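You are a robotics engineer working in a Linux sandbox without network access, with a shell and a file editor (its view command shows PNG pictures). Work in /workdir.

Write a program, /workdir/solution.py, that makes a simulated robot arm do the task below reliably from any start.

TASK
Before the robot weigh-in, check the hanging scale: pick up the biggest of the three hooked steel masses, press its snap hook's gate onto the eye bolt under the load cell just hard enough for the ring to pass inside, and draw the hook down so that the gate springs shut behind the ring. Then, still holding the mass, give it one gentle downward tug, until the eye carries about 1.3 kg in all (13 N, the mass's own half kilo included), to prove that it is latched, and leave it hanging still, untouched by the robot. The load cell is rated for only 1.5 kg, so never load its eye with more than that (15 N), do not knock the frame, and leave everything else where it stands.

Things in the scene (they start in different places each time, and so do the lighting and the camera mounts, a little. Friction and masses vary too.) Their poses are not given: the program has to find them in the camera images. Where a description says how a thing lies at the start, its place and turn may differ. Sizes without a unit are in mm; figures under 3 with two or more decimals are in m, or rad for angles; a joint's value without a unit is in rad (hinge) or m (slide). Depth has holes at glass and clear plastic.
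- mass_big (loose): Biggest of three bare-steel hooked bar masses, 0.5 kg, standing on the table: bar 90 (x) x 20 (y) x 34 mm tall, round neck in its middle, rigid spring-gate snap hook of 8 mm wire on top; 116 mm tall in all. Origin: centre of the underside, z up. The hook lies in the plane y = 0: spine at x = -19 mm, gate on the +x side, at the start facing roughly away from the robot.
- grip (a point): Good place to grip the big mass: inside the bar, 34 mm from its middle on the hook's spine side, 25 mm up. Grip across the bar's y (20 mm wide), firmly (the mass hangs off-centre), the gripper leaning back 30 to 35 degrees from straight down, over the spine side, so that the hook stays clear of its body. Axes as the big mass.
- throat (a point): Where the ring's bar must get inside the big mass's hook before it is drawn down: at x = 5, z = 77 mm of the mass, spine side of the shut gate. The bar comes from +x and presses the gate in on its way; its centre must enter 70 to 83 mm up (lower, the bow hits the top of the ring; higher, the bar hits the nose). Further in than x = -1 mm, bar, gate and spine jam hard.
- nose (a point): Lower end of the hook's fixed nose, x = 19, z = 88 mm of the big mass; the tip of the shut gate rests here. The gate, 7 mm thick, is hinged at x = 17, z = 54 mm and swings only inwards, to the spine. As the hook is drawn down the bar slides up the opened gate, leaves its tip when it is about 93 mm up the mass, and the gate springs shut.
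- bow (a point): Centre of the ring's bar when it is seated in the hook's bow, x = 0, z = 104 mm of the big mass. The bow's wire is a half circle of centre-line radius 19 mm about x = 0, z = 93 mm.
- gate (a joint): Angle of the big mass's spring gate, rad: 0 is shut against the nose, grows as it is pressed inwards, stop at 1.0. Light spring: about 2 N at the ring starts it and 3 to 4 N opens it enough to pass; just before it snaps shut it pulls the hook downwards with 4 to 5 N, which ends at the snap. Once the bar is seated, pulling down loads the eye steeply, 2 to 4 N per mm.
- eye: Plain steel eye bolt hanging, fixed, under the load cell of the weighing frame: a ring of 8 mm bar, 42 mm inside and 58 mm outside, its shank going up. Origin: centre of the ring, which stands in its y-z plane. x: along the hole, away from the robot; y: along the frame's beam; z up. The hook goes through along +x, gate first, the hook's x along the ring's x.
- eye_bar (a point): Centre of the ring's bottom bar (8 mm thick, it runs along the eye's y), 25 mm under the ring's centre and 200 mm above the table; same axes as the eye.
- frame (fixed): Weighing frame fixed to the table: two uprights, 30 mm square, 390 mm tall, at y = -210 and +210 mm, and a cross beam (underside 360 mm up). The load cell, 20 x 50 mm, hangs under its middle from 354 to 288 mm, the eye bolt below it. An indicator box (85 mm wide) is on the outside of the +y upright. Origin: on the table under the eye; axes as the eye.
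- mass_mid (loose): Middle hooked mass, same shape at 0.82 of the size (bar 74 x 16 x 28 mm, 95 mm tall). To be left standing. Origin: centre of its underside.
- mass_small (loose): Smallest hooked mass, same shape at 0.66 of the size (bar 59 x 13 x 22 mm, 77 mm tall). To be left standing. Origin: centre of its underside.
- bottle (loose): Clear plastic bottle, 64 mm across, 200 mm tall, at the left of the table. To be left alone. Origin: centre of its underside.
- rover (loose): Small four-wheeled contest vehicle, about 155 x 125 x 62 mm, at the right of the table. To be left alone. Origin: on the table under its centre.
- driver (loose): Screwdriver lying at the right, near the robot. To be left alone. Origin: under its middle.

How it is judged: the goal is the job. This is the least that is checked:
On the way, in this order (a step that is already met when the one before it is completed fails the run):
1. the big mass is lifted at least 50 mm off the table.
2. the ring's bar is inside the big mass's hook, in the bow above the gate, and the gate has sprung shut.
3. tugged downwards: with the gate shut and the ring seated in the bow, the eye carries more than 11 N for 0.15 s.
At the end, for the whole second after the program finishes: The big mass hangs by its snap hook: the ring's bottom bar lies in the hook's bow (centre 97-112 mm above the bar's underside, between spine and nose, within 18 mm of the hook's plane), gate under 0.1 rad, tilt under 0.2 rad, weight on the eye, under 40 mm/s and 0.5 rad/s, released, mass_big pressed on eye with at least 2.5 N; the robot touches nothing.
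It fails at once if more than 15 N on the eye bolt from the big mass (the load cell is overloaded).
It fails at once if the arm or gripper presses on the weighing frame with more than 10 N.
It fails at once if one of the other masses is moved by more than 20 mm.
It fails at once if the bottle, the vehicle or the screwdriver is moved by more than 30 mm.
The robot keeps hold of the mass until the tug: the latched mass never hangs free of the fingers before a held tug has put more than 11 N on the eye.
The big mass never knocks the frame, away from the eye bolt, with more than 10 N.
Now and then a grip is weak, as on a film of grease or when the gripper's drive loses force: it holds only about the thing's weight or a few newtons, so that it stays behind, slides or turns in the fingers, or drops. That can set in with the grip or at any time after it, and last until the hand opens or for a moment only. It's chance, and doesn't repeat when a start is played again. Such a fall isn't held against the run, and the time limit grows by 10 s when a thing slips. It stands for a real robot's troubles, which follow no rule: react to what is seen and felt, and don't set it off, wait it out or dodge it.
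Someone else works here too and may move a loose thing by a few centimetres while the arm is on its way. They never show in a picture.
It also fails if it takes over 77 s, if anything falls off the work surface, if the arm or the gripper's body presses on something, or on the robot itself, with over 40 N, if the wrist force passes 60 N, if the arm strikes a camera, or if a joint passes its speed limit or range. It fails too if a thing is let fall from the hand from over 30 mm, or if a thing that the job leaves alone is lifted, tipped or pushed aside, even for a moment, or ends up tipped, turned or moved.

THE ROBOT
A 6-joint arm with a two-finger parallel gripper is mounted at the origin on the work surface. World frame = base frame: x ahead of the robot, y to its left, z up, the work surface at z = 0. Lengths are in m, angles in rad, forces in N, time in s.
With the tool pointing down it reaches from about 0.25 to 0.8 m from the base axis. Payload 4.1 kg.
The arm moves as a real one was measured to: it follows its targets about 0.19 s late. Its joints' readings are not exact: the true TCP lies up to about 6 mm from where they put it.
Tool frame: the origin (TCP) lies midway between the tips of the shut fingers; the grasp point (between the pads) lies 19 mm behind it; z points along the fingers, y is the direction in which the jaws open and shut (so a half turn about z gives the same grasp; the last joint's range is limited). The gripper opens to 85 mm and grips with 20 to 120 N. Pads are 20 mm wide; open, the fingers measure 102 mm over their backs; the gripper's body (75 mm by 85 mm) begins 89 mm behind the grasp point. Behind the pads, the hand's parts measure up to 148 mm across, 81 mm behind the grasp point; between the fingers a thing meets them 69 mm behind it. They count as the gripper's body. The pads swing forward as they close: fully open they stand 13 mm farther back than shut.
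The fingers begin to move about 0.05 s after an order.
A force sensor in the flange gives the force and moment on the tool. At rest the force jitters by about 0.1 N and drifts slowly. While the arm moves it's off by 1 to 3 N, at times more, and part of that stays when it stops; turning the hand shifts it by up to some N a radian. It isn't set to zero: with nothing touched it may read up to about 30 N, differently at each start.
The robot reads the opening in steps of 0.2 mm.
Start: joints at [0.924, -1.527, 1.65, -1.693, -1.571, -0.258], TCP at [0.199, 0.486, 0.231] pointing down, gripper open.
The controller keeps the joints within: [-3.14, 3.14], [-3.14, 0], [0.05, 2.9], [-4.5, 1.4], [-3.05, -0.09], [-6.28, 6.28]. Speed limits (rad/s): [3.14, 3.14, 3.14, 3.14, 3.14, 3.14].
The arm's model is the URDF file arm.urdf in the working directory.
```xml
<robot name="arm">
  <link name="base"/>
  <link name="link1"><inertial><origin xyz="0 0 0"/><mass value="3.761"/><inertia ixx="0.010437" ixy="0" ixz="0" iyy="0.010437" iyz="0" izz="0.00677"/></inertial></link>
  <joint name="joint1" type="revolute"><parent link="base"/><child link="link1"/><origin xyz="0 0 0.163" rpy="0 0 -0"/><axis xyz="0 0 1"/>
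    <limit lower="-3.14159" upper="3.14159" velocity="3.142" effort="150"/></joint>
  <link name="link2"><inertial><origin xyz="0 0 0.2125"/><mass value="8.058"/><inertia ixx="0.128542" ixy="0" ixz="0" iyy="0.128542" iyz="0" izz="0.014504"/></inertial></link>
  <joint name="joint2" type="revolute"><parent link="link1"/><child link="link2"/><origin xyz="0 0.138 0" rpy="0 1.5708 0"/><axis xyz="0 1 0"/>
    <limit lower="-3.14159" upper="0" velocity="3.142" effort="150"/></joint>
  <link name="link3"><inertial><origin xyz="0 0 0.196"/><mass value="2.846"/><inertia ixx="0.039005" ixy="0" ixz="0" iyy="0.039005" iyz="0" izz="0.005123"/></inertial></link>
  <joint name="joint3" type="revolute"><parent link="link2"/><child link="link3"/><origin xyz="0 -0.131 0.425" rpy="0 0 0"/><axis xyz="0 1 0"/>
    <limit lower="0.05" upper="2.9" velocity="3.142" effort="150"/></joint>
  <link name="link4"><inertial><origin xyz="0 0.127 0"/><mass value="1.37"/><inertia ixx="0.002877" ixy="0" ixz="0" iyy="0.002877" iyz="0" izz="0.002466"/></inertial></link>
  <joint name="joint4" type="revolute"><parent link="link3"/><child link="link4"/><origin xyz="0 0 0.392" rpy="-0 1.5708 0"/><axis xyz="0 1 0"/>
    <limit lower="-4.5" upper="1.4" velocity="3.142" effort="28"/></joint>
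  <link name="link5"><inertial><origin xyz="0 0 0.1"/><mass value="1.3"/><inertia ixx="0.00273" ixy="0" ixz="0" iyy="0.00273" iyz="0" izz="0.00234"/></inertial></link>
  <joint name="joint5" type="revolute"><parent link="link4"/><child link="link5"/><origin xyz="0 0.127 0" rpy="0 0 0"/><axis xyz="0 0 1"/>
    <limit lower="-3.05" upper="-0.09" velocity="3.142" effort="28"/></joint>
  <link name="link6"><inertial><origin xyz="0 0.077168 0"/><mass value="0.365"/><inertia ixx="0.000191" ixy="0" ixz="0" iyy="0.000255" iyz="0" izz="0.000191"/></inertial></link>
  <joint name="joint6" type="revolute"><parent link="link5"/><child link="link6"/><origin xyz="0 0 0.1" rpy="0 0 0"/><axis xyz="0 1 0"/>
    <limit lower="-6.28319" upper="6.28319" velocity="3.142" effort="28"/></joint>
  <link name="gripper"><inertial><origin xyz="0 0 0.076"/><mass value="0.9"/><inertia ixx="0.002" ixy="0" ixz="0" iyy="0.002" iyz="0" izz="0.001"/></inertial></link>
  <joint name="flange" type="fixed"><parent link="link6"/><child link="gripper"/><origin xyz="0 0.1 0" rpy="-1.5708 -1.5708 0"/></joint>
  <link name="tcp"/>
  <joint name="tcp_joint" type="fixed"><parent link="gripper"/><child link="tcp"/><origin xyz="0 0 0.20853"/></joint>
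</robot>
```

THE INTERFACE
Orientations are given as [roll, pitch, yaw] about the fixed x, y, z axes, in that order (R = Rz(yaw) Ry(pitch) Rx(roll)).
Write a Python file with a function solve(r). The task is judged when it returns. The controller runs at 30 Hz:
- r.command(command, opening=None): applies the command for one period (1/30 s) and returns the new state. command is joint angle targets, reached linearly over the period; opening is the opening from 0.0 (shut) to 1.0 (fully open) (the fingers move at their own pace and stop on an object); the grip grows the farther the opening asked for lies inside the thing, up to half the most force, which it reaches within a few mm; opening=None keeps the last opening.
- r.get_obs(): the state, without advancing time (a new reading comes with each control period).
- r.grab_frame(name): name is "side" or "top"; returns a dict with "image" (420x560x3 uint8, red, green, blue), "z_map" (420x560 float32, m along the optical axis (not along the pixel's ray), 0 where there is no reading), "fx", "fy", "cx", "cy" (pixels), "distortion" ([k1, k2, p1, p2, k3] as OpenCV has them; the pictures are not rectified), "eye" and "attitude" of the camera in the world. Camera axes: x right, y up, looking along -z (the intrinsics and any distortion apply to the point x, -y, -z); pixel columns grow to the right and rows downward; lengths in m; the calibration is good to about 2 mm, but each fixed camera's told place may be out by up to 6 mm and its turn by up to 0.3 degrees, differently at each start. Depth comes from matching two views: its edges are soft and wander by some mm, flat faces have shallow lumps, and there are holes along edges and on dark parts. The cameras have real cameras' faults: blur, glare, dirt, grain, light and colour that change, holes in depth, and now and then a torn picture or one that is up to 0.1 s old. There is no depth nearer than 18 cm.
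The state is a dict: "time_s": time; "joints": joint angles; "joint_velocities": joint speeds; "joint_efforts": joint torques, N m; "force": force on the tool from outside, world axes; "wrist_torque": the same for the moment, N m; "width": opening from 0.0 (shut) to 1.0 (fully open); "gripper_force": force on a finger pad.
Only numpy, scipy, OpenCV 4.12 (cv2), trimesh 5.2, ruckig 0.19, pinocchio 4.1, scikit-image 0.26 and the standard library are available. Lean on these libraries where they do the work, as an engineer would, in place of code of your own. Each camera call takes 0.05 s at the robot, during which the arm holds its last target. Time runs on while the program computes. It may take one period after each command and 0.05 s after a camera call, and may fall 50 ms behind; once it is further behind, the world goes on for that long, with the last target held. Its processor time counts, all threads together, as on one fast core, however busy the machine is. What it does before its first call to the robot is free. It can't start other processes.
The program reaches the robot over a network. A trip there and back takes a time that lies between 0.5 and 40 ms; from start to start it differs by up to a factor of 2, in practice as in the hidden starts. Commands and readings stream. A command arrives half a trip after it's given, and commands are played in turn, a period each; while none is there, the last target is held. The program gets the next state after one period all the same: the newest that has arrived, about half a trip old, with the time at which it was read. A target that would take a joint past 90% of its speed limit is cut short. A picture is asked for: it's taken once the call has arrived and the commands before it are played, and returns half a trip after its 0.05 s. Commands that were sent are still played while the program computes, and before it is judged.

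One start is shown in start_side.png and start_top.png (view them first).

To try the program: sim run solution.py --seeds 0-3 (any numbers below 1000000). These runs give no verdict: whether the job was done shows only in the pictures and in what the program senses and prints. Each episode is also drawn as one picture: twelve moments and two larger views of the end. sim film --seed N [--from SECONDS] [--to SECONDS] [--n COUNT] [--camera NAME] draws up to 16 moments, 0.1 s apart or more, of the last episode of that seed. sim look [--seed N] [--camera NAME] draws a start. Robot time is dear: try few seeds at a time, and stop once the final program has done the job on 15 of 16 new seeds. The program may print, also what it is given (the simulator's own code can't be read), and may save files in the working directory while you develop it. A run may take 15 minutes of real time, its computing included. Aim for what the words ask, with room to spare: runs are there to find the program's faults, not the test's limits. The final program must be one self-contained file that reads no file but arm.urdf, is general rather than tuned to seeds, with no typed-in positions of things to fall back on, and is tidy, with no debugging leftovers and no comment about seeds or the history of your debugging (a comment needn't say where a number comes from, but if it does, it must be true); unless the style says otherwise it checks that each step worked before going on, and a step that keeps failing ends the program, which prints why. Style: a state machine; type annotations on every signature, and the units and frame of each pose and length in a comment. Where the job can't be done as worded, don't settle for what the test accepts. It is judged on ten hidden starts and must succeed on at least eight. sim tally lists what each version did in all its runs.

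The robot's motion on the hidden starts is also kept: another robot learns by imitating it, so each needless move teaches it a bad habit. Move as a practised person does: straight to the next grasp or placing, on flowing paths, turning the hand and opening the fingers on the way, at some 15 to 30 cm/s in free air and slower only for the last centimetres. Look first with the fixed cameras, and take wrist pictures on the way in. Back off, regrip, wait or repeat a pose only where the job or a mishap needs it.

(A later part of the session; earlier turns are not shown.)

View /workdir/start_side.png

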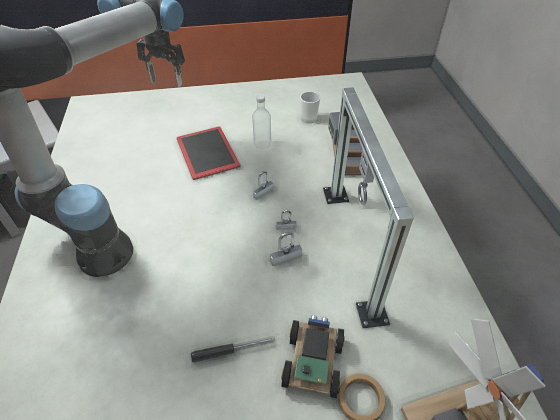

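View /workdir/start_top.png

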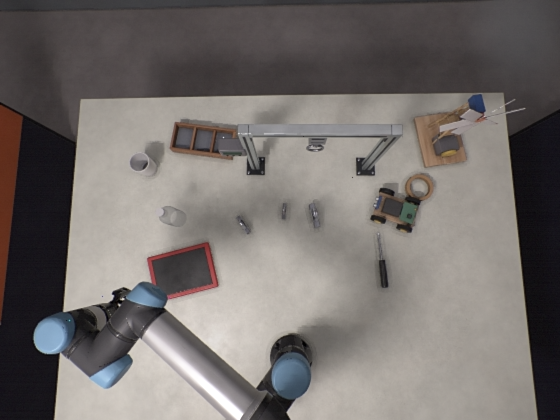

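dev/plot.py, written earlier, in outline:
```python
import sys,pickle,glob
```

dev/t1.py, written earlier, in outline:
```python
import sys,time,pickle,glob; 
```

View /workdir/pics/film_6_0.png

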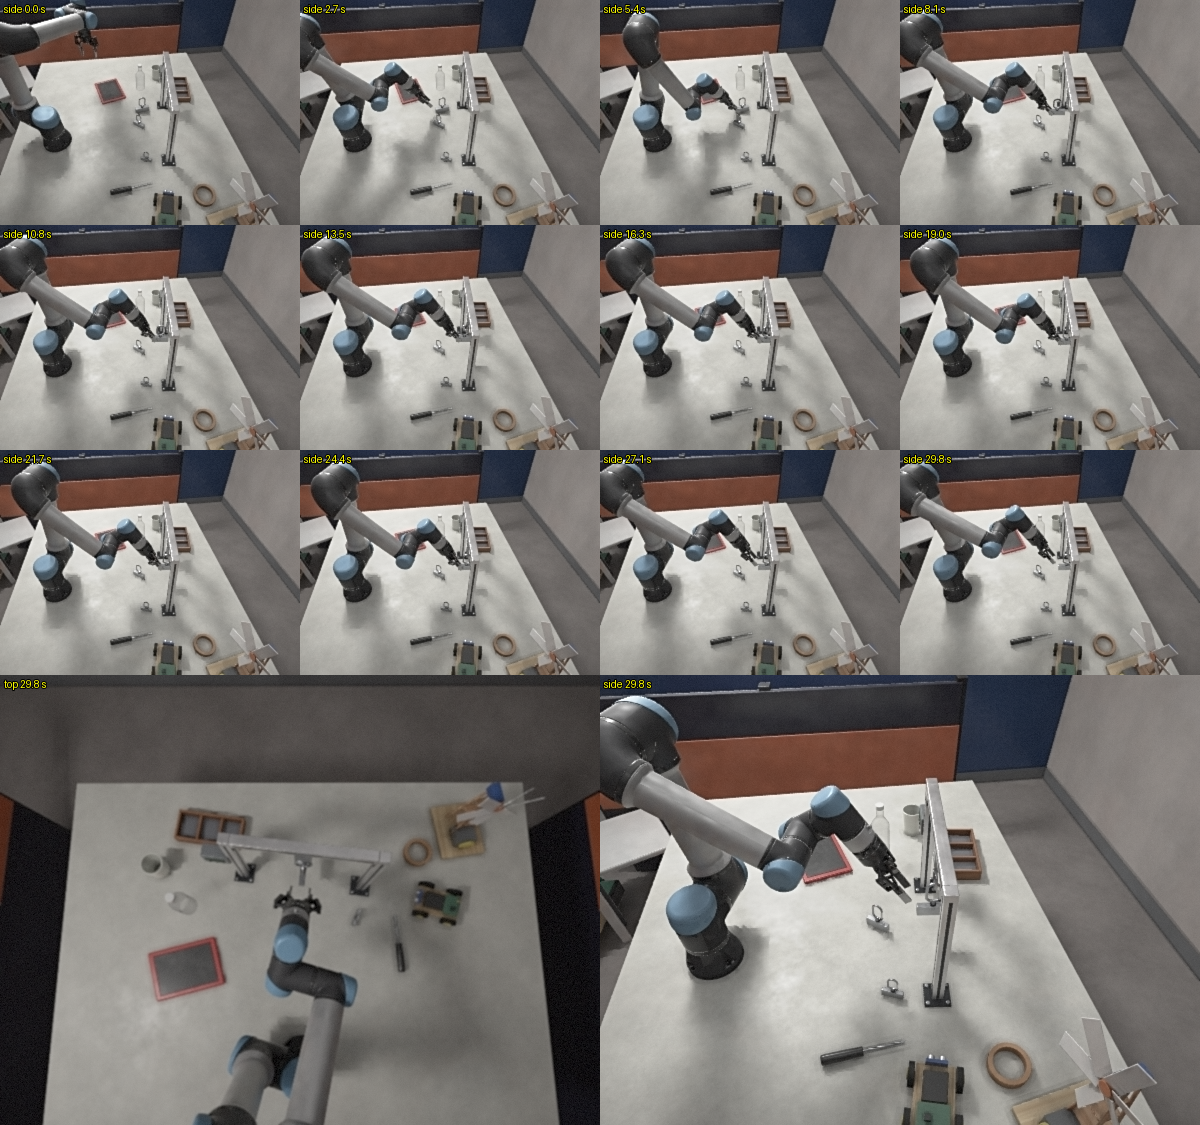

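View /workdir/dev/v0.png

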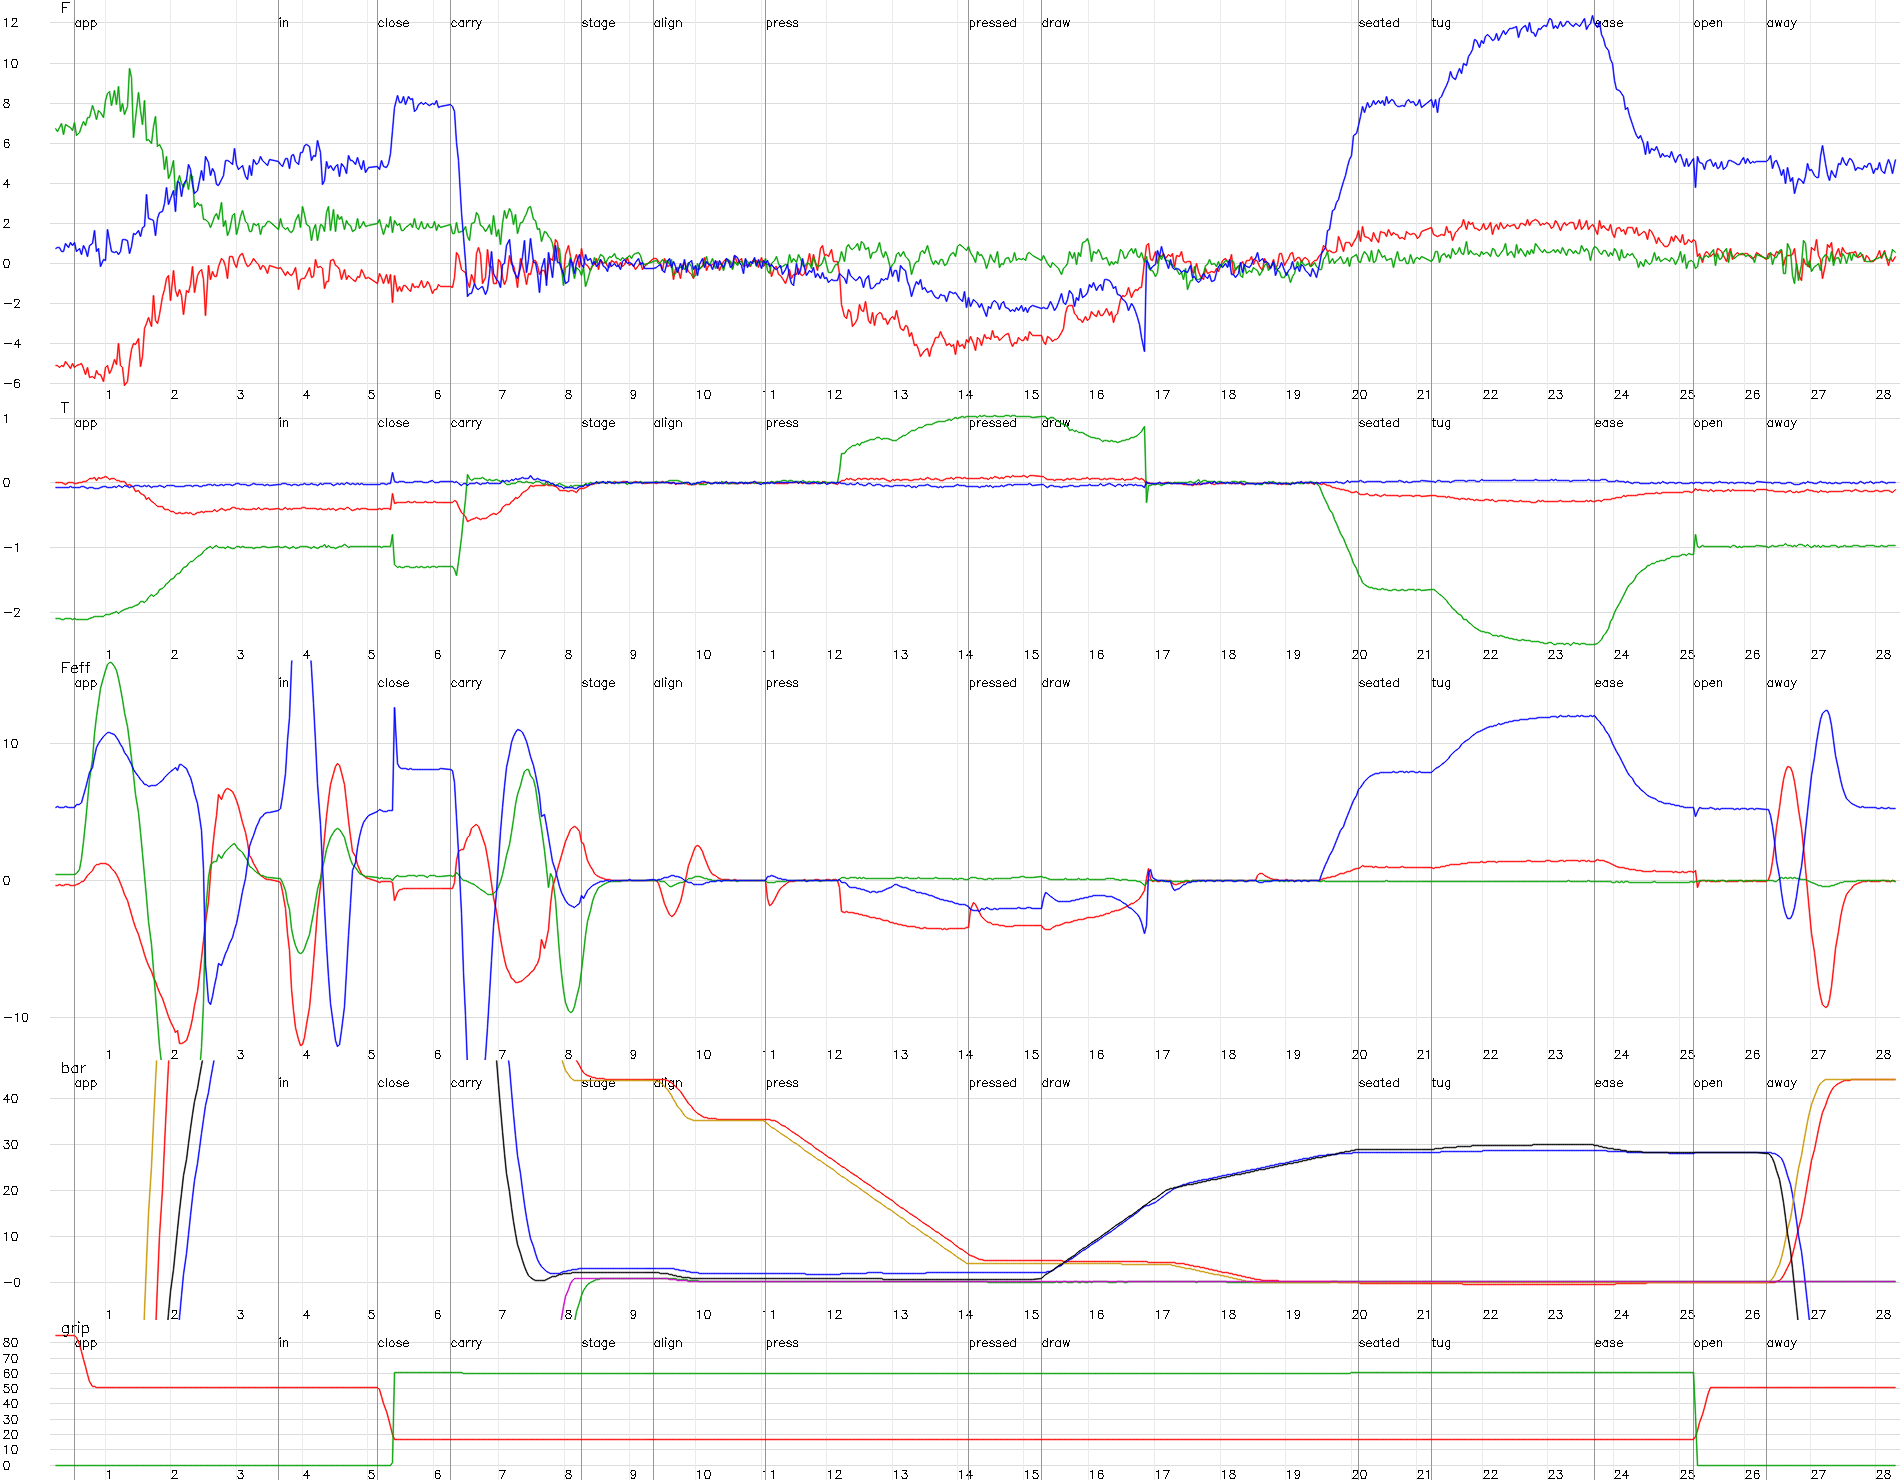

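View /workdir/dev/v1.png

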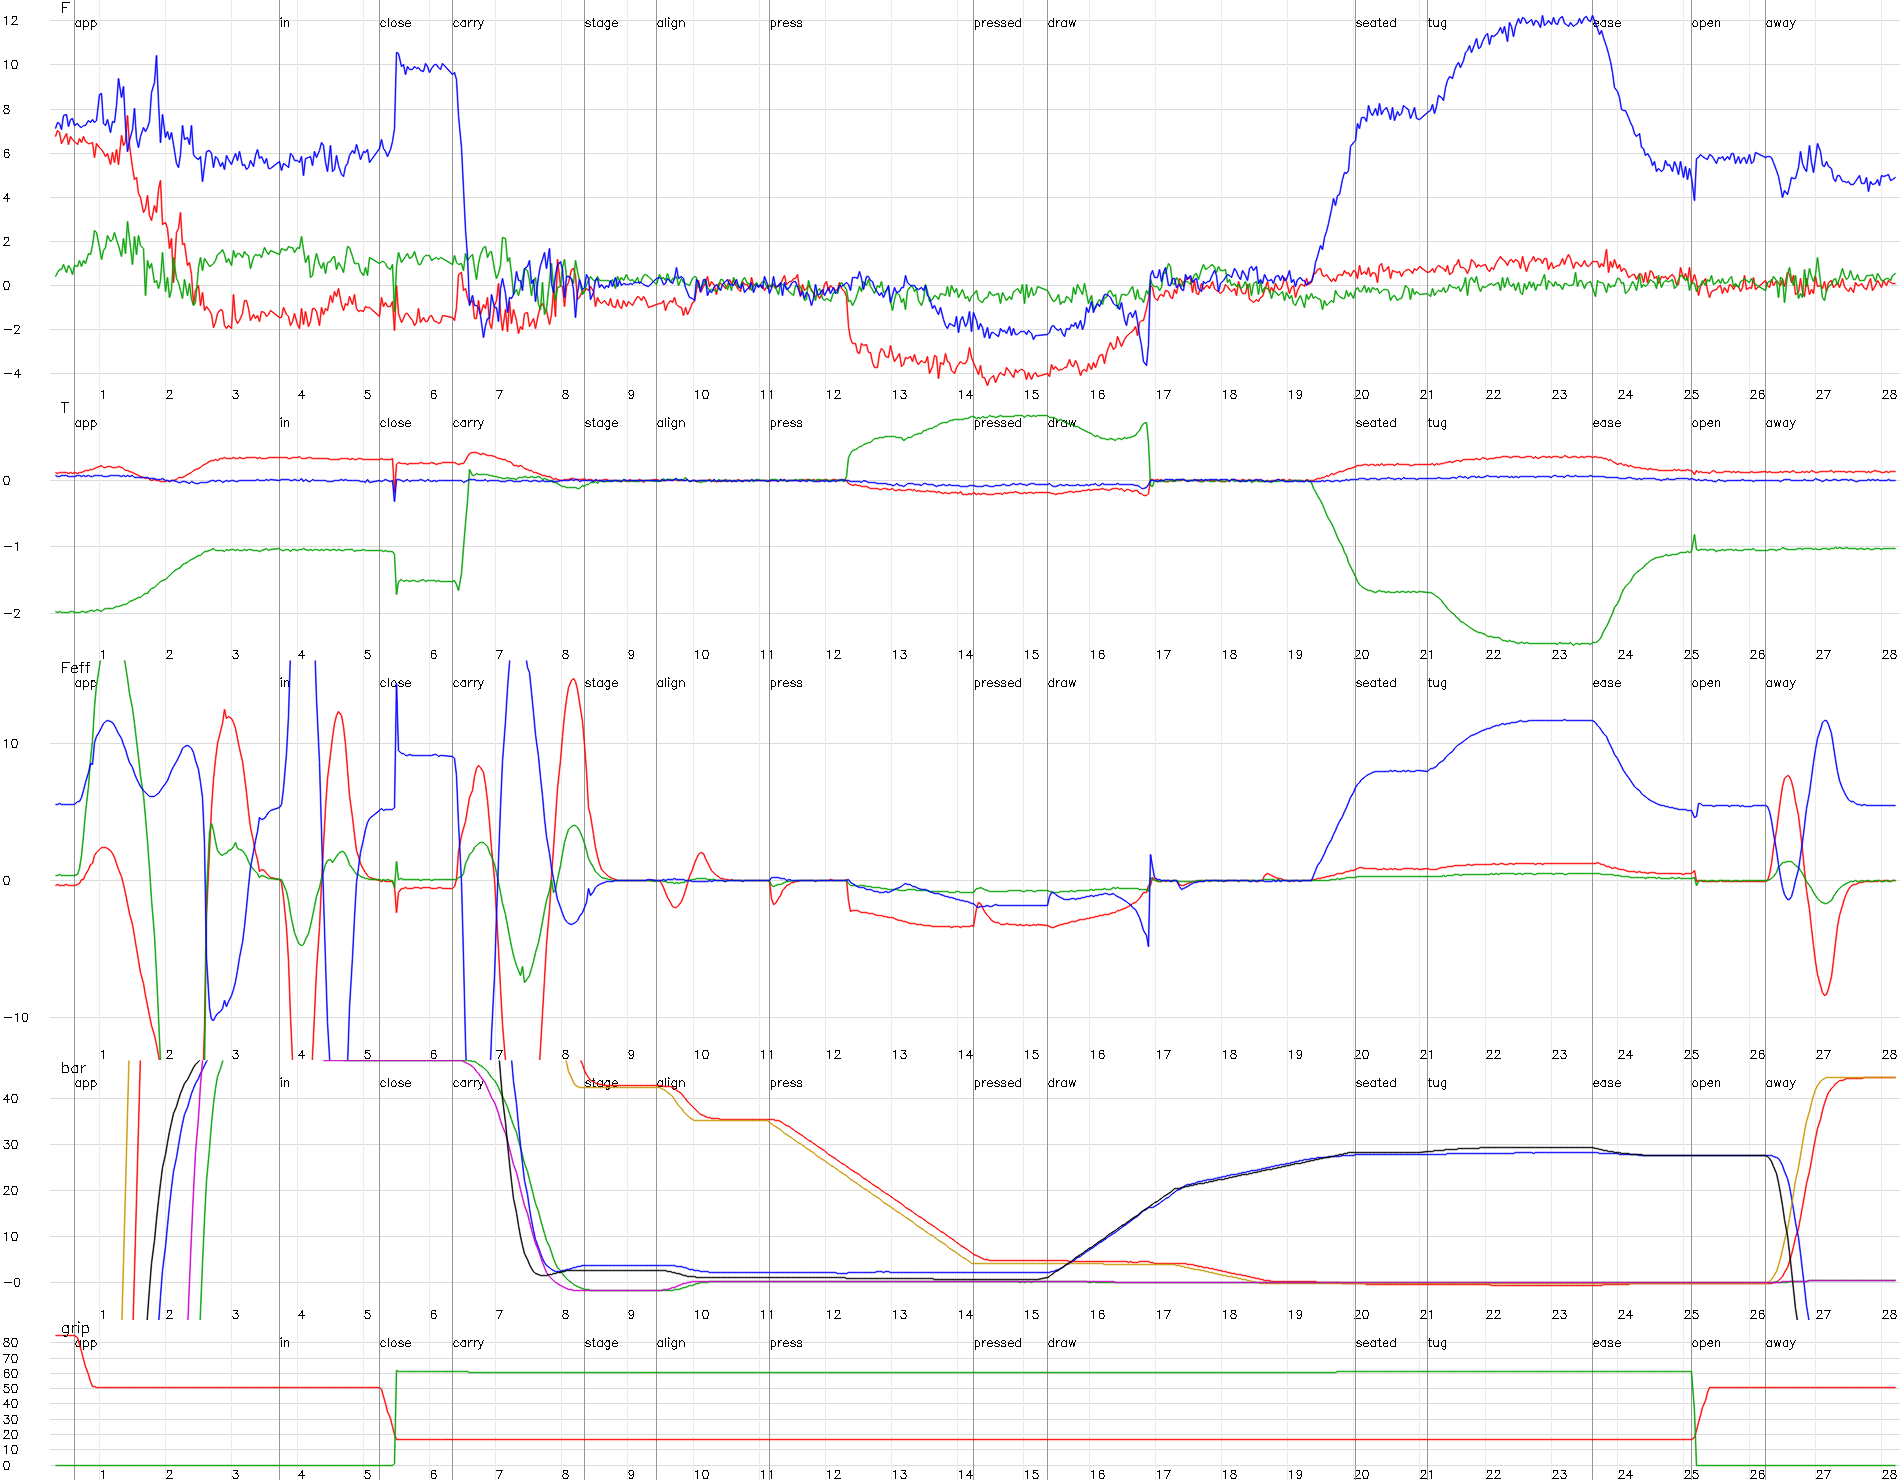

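```bash
cd /workdir; cat > dev/idn.py <<'E'
import sys; sys.path.insert(0,'dev')
from plot import *
from t1 import draw
rows=[]
for n,fn in enumerate(sorted(glob.glob('data/run*'))[-2:]):
    D=pickle.load(open(fn,'rb')); L=D['log']; A=lambda k:np.array([l[k] for l in L]); t=A('time_s'); tags=A('tag')
    print(np.unique(np.diff(t).round(4),return_counts=True))
    q,v,tau=A('joints'),A('joint_velocities'),A('joint_efforts')
    a=np.diff(v,axis=0)/np.maximum(np.diff(t),1e-3)[:,None]; mid=lambda x:(x[1:]+x[:-1])/2
    qm,vm,tm=mid(q),mid(v),mid(tau); tg=tags[1:]; tt=t[1:]
    res=np.array([tm[i]-pin.rnea(model,data,qm[i],vm[i],a[i]) for i in range(len(a))])
    m=np.isin(tg,['app','in','away']); arm=[]
    for j in range(6):
        X=np.c_[a[m,j],vm[m,j],np.tanh(vm[m,j]/.01),np.ones(m.sum())]; c=np.linalg.lstsq(X,res[m,j],rcond=None)[0]; print(j,c,(X@c-res[m,j]).std()); arm.append(c)
    arm=np.array(arm); res-=a*arm[:,0]
    W=np.array([-np.linalg.solve(pin.computeFrameJacobian(model,data,qm[i],tid,pin.LOCAL_WORLD_ALIGNED).T,res[i]) for i in range(len(a))])
    rows+=[panel(tt,W[:,:3],'F',tg,H=400,lim=(-10,10)),panel(tt,W[:,3:],'T',tg,H=300,lim=(-.5,.5))]
    ims=[]
    for cn in('side','top'):
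        r=[]
        for s in D['shots']:
            if s['name']!=cn or s['tag']=='':continue
            c=Camera(s); c.pose=D['shots'][-2 if cn=='side' else -1]['cam']; vw=View(c,s)
            M=D['ex']['big'] if s['tag'] in('app','in','close') else fk(s['o']['joints'])@np.linalg.inv(D['ex']['G2'])
            if s['tag']=='away': M=Mp
            Mp=M
            r.append(draw(vw,s['image'],[Body(MASSES[0],M,0)] if s['tag']in('stage','away') else [],transform(M,np.array([0,0,.06])),40,6))
        ims+=[np.hstack(r[:4]),np.hstack(r[4:8])]
    cv2.imwrite(f'dev/s{n}.png',np.vstack(ims))
cv2.imwrite('dev/v0.png',np.vstack(rows))
E
python3 dev/idn.py
```

View /workdir/dev/v0.png

View /workdir/dev/s0.png

```text
(array([0.0333, 0.0334, 0.1416, 0.1417]), array([542, 270,   1,   6]))
0 [ 1.8321 -0.247  -0.0113  0.004 ] 0.09345868221672712
1 [ 1.8324  0.0219 -0.0202 -0.0598] 0.14149186115904205
2 [ 1.8013 -0.2697 -0.0262  0.1451] 0.11820404237573426
3 [ 0.2103 -0.0182  0.0052  0.0671] 0.021083864900223157
4 [ 0.201  -0.0122 -0.0021 -0.0148] 0.013904736845178105
5 [ 0.2036 -0.007  -0.0007 -0.0004] 0.009061951839300692
(array([0.0333, 0.0334, 0.1333, 0.1416, 0.1417]), array([536, 271,   3,   2,   2]))
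0 [ 1.8315 -0.2358 -0.0155  0.0073] 0.09898900168042109
1 [ 1.8455 -0.0153 -0.0162 -0.0573] 0.11827622840386216
2 [ 1.8056 -0.2719 -0.0228  0.1434] 0.11893081509519254
3 [ 0.2087 -0.0276  0.0067  0.0647] 0.0218253920137987
4 [ 0.2055  0.0176 -0.0071 -0.0164] 0.014235907804406034
5 [ 0.2049  0.0027 -0.0025 -0.0011] 0.009982155897485846
```

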